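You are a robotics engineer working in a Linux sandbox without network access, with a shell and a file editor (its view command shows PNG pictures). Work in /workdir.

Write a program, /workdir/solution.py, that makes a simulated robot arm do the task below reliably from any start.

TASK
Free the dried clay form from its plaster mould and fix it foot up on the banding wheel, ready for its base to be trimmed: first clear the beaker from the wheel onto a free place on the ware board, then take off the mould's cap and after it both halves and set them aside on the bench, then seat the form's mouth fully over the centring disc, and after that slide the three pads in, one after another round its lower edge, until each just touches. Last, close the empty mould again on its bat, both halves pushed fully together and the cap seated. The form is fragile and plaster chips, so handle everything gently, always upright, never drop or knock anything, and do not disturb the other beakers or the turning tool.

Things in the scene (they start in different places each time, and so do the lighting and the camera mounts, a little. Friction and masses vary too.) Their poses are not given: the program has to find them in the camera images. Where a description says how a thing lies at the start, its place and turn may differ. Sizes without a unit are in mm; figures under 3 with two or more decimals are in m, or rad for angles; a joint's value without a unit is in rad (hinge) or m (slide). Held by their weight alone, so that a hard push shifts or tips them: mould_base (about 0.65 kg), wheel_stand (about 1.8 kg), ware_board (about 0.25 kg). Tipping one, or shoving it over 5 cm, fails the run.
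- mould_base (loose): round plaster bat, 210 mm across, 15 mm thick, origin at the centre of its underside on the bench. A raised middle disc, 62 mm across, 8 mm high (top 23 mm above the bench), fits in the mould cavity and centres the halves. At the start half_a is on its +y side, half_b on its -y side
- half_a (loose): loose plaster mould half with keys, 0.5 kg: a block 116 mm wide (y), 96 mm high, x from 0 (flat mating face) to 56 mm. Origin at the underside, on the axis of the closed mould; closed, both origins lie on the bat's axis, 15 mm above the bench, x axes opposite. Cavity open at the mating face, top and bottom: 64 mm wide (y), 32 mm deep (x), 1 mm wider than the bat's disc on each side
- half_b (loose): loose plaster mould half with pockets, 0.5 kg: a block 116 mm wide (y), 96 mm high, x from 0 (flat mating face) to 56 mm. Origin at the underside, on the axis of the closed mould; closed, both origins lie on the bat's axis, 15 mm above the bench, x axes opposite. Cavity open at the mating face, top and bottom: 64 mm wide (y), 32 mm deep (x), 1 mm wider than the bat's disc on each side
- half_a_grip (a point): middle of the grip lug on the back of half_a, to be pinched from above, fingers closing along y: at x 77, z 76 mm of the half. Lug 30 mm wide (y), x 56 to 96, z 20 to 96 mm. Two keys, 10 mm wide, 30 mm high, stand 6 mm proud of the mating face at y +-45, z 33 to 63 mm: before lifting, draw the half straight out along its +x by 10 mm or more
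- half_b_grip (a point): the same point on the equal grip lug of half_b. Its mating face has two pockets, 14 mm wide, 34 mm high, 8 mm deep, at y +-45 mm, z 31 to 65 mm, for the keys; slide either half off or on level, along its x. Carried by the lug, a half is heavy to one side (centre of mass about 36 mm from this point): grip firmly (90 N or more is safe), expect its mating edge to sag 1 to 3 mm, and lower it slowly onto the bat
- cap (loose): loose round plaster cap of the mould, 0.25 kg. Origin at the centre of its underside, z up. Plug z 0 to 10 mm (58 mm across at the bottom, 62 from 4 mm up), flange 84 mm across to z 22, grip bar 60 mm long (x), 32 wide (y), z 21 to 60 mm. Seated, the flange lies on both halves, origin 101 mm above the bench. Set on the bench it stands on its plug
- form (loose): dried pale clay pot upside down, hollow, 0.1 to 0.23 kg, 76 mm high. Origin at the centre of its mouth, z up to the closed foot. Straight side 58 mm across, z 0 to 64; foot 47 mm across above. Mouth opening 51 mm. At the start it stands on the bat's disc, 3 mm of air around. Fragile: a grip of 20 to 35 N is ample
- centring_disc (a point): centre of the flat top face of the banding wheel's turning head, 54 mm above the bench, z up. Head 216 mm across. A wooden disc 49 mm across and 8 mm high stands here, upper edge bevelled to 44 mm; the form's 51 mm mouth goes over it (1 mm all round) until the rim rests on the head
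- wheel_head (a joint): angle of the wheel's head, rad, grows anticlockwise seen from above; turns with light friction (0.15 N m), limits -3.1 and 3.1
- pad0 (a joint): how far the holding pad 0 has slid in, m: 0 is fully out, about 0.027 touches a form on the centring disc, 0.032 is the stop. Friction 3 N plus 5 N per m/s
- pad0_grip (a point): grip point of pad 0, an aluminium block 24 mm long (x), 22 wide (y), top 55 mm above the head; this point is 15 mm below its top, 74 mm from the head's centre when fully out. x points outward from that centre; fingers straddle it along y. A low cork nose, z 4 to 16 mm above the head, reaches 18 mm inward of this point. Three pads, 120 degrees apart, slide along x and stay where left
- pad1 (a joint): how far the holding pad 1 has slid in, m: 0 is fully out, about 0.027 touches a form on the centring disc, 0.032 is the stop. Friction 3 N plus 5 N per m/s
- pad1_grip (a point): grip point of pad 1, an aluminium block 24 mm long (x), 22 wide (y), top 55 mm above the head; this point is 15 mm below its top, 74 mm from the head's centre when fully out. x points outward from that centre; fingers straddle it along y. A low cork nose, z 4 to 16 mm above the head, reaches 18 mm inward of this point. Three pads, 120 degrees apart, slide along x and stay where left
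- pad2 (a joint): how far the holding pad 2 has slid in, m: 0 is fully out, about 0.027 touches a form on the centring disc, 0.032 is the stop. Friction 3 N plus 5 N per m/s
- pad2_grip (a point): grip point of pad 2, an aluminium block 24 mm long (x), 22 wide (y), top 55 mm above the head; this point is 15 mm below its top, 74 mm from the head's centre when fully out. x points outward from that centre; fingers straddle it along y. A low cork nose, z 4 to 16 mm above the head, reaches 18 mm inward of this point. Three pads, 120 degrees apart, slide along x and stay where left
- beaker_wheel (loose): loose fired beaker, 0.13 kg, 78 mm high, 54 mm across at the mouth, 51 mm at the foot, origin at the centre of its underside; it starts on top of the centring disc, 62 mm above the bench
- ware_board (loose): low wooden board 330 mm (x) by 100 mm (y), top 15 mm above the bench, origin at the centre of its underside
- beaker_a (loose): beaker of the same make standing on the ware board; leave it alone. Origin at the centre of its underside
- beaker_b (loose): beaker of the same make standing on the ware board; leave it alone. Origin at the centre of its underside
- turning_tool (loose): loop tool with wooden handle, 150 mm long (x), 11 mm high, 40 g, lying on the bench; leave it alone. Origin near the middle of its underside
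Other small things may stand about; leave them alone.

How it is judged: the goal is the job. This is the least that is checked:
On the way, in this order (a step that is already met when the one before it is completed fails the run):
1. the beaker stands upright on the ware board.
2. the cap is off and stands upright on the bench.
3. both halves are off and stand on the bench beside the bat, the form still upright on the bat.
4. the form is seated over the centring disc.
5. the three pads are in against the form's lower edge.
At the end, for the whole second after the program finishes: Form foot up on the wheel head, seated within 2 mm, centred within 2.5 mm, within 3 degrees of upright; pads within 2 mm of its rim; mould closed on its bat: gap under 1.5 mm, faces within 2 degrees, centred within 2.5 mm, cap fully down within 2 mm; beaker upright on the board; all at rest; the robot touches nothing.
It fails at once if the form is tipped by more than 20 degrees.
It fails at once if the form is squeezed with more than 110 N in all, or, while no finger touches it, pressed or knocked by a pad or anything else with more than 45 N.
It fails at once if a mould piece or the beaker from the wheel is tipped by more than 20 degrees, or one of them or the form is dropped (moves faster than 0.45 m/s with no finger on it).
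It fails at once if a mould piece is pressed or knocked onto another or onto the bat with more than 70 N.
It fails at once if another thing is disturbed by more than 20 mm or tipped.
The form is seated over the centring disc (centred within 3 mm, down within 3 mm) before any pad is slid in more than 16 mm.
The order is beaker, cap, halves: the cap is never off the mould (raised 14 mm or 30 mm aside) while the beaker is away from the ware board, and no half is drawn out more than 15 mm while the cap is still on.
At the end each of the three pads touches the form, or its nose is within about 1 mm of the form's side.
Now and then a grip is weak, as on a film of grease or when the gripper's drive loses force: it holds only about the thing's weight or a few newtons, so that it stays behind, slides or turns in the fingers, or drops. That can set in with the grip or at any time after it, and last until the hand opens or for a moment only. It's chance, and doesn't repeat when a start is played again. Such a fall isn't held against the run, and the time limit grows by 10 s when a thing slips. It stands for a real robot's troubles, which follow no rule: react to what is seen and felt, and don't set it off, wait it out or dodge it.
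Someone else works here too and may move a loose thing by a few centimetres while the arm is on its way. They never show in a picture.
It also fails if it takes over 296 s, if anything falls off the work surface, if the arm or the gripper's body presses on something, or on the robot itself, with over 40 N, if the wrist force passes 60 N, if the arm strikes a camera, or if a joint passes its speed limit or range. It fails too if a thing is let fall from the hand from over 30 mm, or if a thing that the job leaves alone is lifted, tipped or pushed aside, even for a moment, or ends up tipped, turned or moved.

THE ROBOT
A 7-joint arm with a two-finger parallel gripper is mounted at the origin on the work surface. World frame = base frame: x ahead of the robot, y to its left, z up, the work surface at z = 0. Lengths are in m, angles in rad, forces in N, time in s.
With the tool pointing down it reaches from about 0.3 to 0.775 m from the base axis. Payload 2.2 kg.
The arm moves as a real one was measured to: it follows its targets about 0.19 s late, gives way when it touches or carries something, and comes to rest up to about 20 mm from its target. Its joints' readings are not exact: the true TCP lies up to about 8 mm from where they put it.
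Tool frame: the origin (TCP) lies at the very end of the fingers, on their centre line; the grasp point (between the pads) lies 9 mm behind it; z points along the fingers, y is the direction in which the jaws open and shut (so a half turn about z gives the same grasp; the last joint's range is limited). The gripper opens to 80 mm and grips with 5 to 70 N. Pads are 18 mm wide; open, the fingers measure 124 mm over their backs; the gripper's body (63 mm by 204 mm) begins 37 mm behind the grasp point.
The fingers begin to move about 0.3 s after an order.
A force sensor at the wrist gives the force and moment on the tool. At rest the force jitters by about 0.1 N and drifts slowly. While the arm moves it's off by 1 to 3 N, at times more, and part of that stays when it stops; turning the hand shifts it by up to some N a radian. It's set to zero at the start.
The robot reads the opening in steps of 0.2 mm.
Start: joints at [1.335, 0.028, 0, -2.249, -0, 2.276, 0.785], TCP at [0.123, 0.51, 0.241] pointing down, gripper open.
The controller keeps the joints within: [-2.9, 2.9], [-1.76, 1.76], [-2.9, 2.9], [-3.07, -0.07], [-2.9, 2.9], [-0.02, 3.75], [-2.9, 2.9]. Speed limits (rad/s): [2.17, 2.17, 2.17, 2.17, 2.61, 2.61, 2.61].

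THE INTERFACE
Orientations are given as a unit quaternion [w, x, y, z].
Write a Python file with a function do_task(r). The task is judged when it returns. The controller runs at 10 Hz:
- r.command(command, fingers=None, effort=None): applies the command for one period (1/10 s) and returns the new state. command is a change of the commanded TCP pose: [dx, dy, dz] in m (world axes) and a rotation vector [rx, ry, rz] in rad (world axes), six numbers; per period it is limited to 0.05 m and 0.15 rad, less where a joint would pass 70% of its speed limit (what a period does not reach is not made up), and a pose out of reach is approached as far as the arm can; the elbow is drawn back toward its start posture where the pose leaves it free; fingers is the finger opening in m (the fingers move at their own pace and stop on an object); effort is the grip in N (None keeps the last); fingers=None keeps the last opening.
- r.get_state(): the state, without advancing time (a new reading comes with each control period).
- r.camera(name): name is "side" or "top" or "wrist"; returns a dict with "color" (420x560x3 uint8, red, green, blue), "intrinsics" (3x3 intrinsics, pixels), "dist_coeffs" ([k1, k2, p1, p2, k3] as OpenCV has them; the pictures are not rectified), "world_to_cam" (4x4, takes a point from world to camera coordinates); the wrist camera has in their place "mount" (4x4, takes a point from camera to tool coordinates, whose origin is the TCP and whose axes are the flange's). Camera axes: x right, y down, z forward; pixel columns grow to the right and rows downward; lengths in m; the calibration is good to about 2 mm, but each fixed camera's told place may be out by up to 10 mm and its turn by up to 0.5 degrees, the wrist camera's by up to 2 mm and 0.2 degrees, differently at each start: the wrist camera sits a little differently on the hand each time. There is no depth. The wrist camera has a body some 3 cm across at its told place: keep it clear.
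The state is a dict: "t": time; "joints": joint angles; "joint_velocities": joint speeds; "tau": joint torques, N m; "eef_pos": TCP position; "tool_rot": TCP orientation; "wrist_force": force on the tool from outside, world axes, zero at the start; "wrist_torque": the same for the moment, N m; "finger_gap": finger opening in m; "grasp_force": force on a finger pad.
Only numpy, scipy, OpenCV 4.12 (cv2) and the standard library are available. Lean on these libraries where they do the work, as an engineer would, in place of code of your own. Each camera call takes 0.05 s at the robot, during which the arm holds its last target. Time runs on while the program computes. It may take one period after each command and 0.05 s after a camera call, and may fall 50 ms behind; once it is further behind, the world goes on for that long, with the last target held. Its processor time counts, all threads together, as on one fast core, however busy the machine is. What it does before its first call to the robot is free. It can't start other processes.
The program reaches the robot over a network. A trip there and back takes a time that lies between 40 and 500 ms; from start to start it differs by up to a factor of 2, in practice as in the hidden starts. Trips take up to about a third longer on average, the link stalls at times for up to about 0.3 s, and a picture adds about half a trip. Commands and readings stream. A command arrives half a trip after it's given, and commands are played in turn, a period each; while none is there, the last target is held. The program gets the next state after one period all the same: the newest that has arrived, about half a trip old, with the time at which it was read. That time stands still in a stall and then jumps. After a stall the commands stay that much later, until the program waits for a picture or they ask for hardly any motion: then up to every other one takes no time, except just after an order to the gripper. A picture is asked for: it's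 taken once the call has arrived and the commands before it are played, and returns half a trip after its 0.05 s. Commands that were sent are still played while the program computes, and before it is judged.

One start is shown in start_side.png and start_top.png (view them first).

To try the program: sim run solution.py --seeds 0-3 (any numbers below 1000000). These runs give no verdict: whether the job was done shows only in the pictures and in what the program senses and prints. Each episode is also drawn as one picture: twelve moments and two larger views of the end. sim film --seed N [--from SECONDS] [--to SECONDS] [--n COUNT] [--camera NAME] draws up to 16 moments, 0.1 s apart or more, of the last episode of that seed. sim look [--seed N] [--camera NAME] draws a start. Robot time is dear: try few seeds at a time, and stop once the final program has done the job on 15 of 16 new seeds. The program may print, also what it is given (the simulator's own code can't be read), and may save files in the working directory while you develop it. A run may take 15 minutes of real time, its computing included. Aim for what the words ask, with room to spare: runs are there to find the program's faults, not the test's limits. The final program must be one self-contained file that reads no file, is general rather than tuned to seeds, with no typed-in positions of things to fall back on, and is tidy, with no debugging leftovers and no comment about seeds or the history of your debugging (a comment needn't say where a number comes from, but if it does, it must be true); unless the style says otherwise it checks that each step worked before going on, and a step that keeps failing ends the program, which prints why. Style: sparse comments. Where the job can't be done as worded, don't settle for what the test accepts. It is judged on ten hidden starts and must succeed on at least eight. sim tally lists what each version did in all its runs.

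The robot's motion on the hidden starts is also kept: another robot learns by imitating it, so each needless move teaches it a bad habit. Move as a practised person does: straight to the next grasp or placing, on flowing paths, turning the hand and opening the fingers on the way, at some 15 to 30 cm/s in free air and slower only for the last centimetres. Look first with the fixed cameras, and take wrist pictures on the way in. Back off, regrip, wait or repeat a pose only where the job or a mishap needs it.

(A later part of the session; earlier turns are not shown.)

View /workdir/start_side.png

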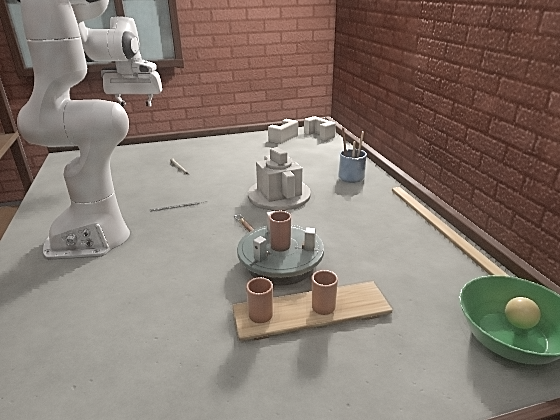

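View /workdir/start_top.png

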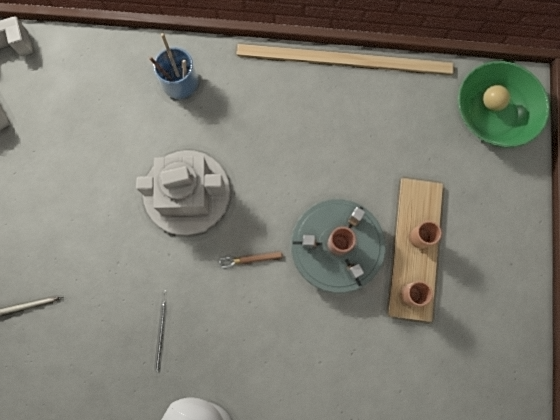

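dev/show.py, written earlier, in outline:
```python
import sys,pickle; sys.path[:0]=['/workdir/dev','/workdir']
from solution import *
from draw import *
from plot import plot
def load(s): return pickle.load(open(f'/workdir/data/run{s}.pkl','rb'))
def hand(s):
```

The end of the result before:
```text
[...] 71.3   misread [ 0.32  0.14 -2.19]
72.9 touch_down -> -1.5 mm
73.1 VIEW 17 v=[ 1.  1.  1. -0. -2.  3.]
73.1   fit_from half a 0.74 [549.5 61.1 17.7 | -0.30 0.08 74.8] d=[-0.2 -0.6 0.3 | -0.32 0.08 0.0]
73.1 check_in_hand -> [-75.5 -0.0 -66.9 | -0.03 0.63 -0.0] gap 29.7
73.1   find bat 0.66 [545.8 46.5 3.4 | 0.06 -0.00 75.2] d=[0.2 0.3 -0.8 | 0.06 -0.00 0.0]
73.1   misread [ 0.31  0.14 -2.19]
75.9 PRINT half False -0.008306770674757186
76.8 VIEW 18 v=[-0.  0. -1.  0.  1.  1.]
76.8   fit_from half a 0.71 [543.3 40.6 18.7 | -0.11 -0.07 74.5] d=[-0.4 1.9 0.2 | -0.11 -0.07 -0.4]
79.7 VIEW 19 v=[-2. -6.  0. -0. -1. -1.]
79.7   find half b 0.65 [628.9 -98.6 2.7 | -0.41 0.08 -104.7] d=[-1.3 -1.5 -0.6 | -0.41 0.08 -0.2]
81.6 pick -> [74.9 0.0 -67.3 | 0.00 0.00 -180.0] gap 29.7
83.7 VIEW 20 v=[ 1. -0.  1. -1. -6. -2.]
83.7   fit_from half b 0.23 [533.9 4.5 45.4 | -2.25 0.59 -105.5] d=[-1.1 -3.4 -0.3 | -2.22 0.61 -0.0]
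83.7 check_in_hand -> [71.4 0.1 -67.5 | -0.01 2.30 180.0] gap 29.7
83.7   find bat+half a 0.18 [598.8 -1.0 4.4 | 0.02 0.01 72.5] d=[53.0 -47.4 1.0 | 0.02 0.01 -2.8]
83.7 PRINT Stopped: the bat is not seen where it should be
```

```bash
cd /workdir; python3 dev/show.py 0 v 3 9 10 11 12 13 14 15 16 17 18 20; python3 dev/show.py 0 p 41 84
```

View /tmp/m.png

View /tmp/p.png

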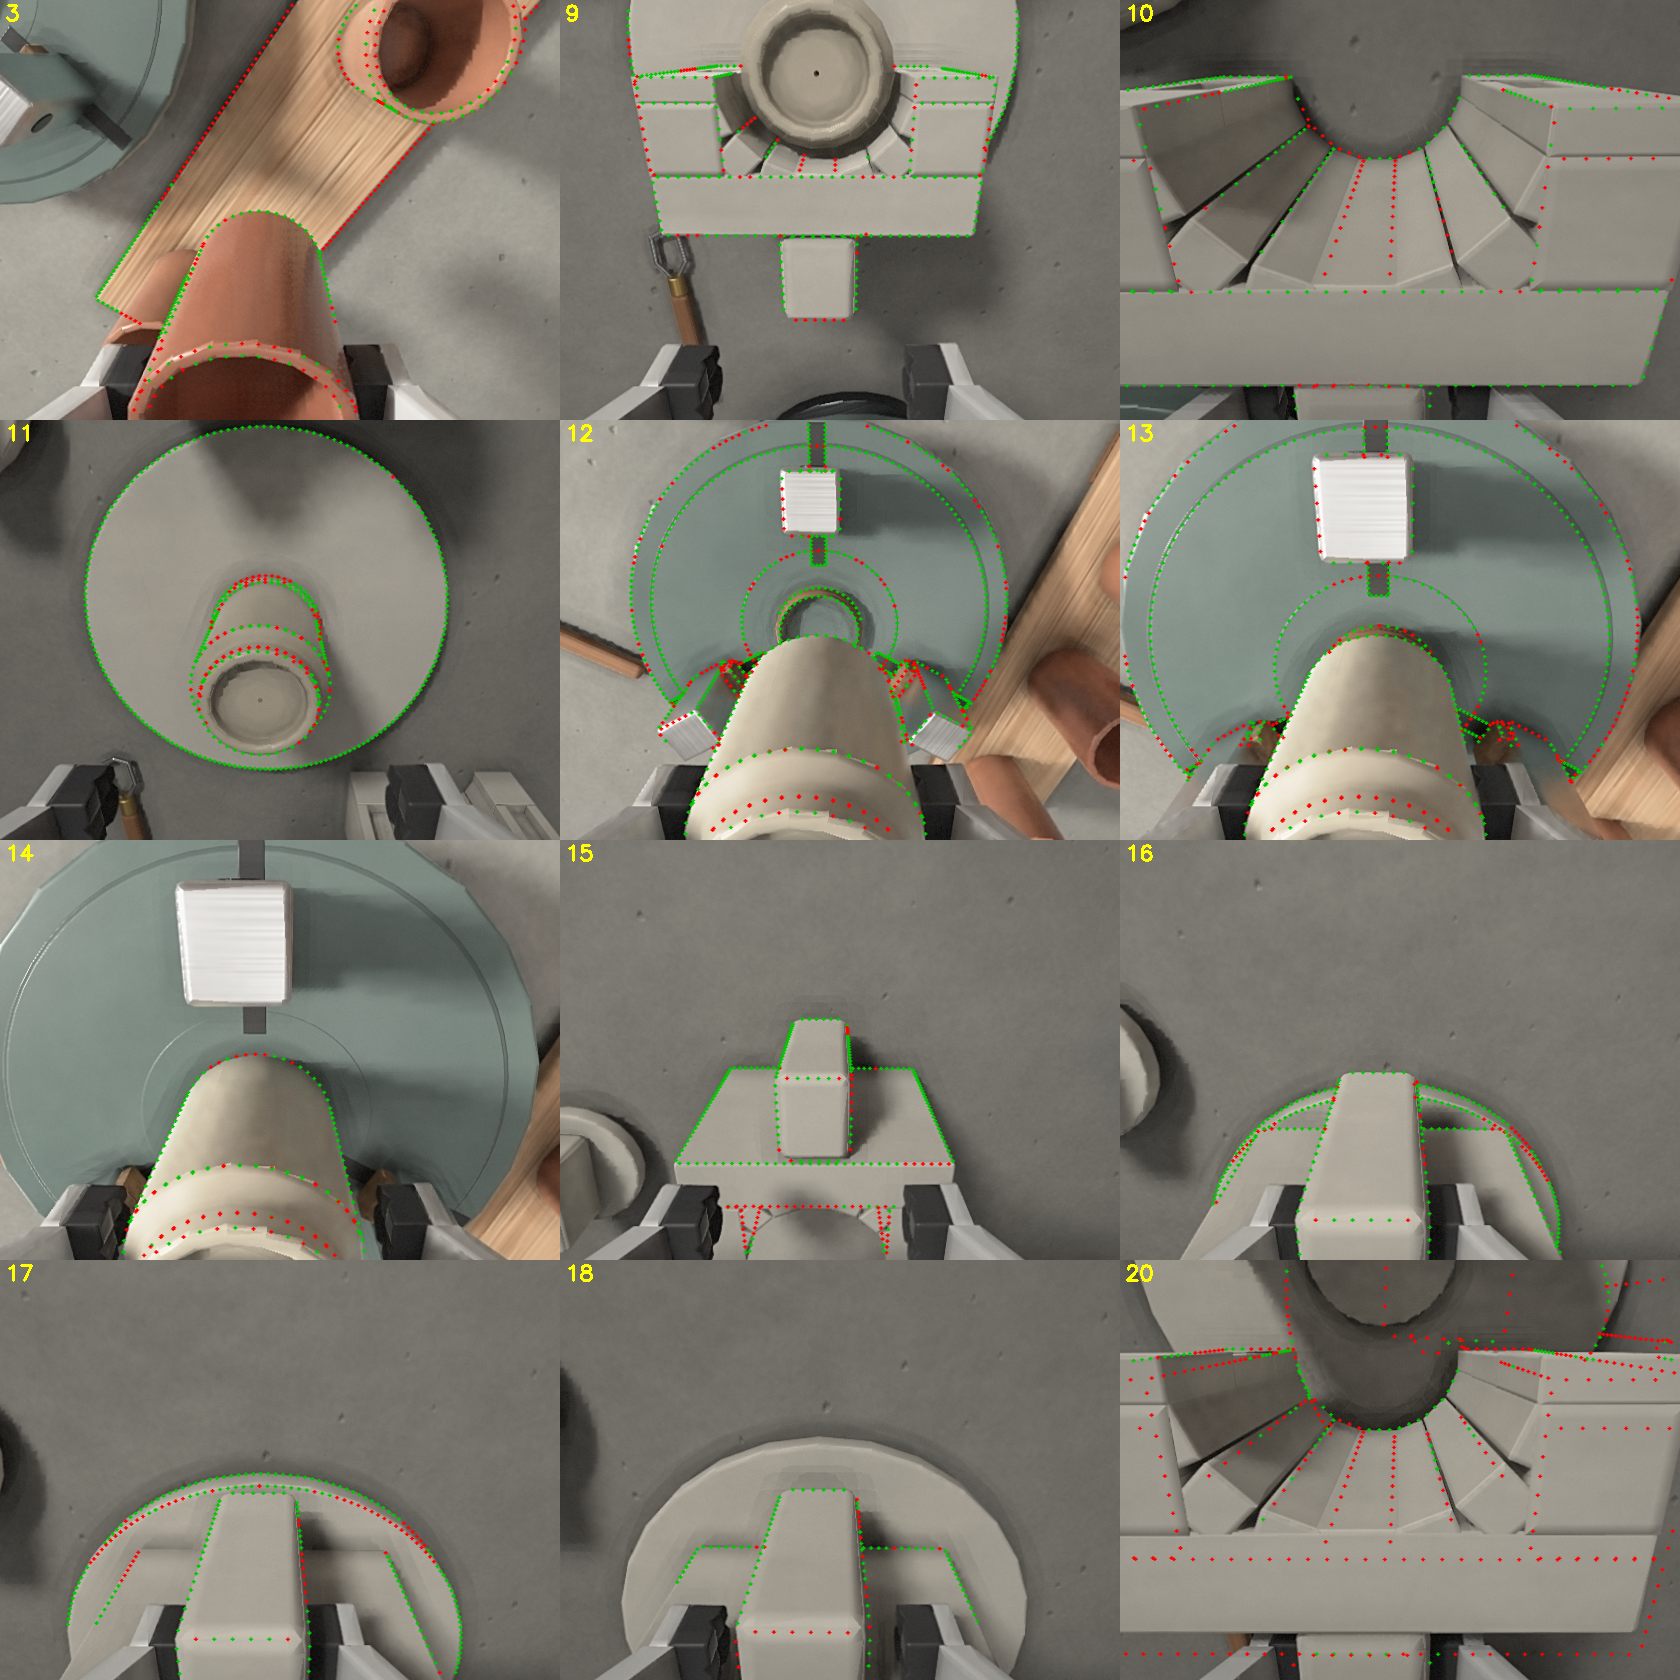

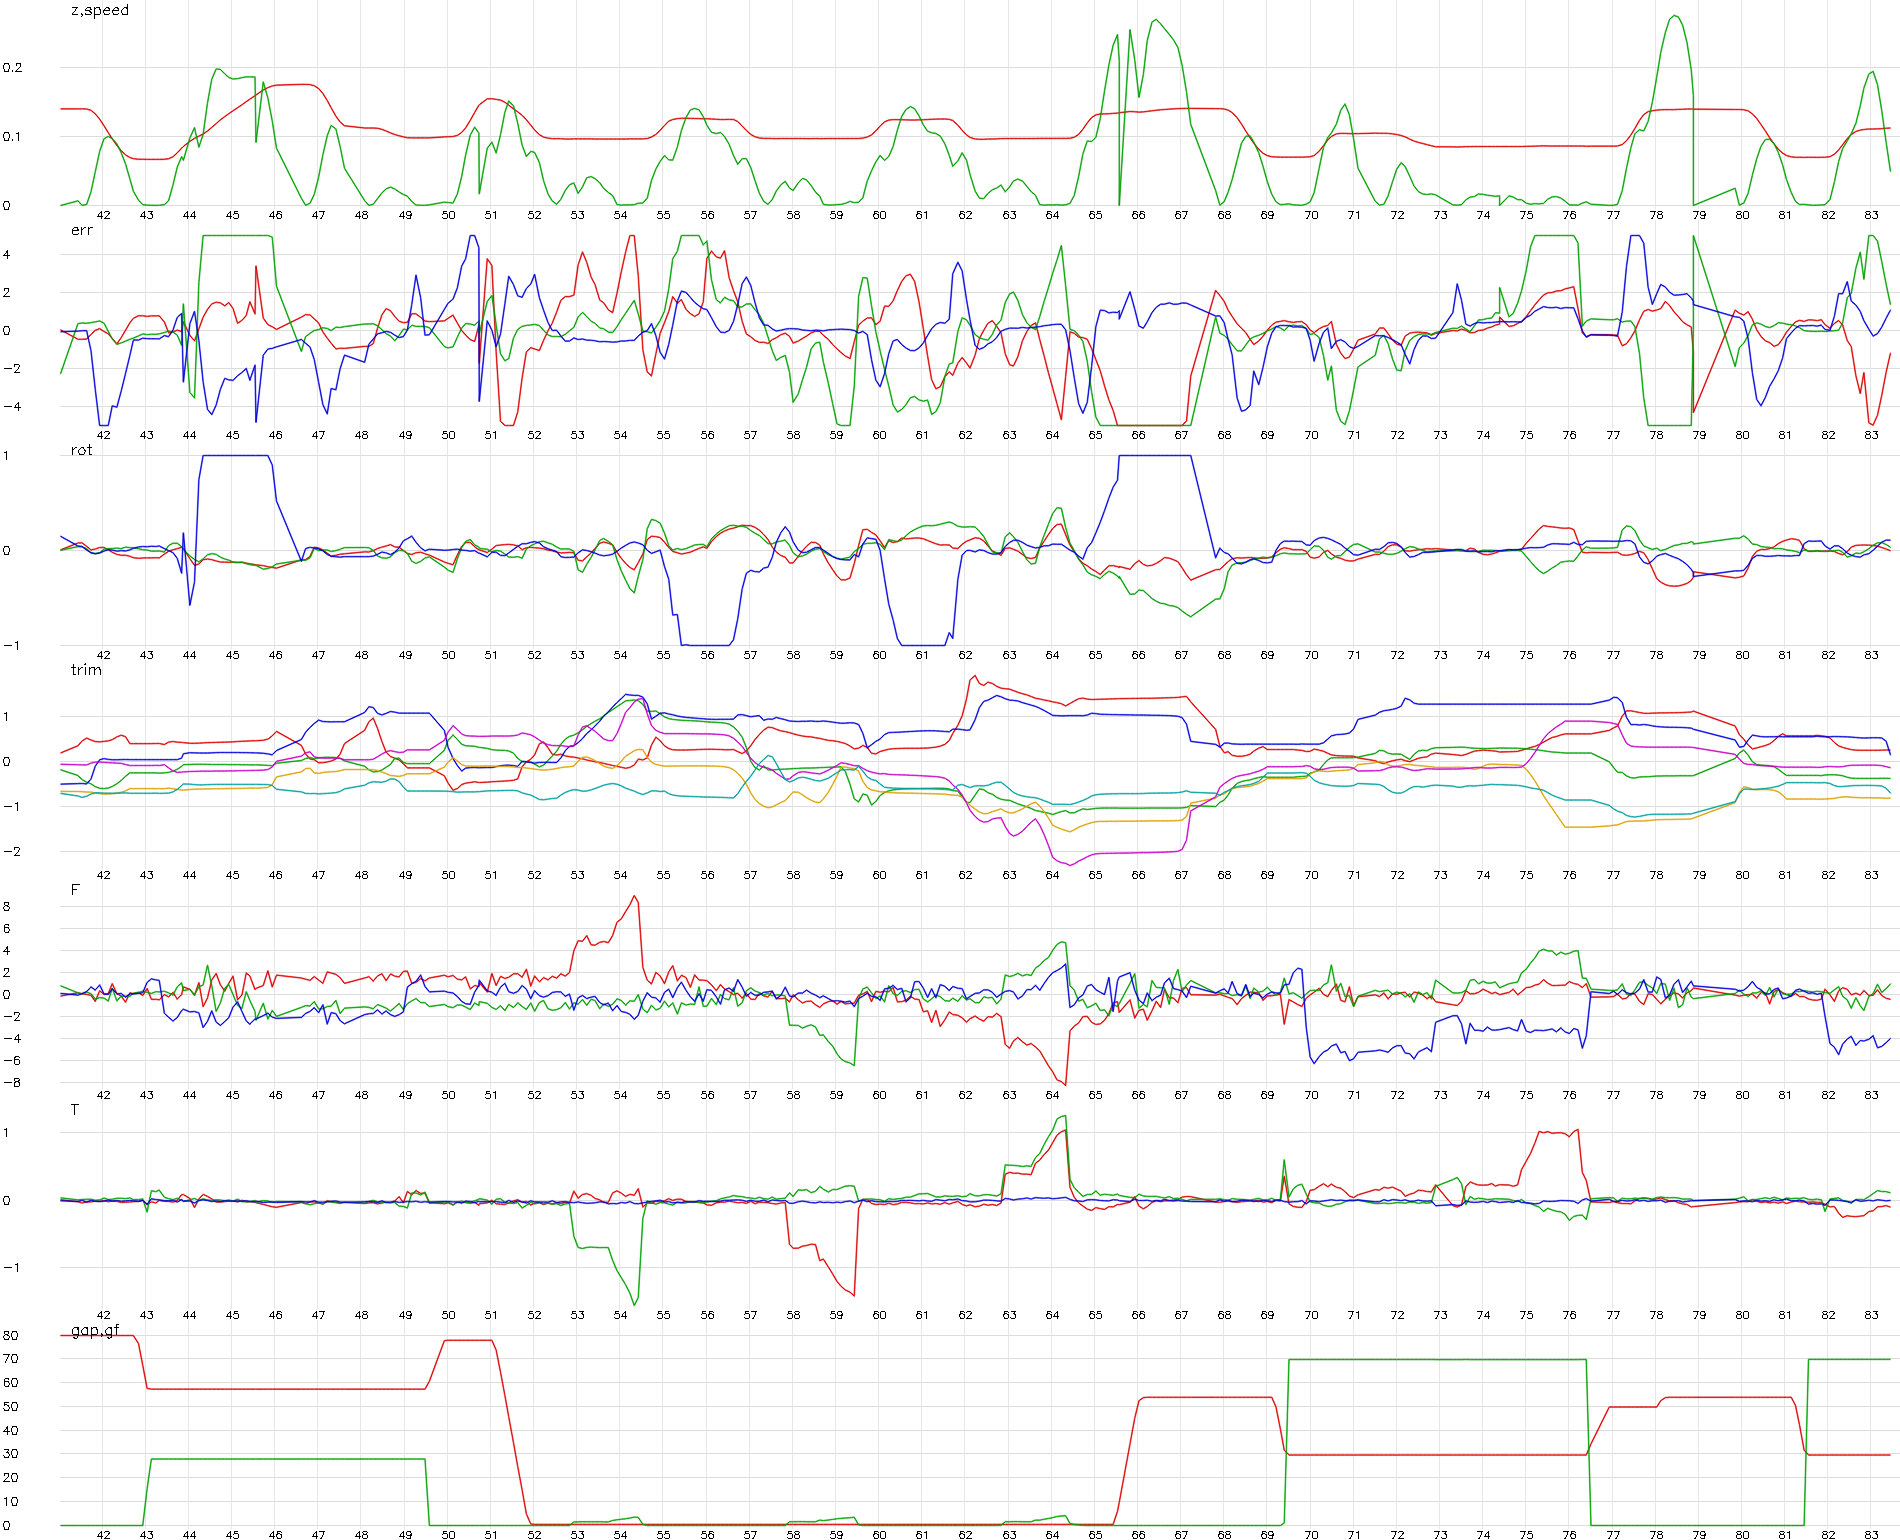

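```bash
cd /workdir; python3 - <<'E'
import sys; sys.path.insert(0,'dev')
from show import *
L=load(0);ims=[]
for i,x,y,w in ((11,170,140,210),(12,110,140,280)):
    S,v,sh=rebuild(L['views'][i]);z=900/w
    v2=draw(v,[S.form] if i==11 else [S.form,S.wheel],z)
    ims.append(v2[int(y*z):int(y*z)+890,int(x*z):int(x*z)+900])
cv2.imwrite('/tmp/m.png',np.hstack(ims))
E
```

View /tmp/m.png

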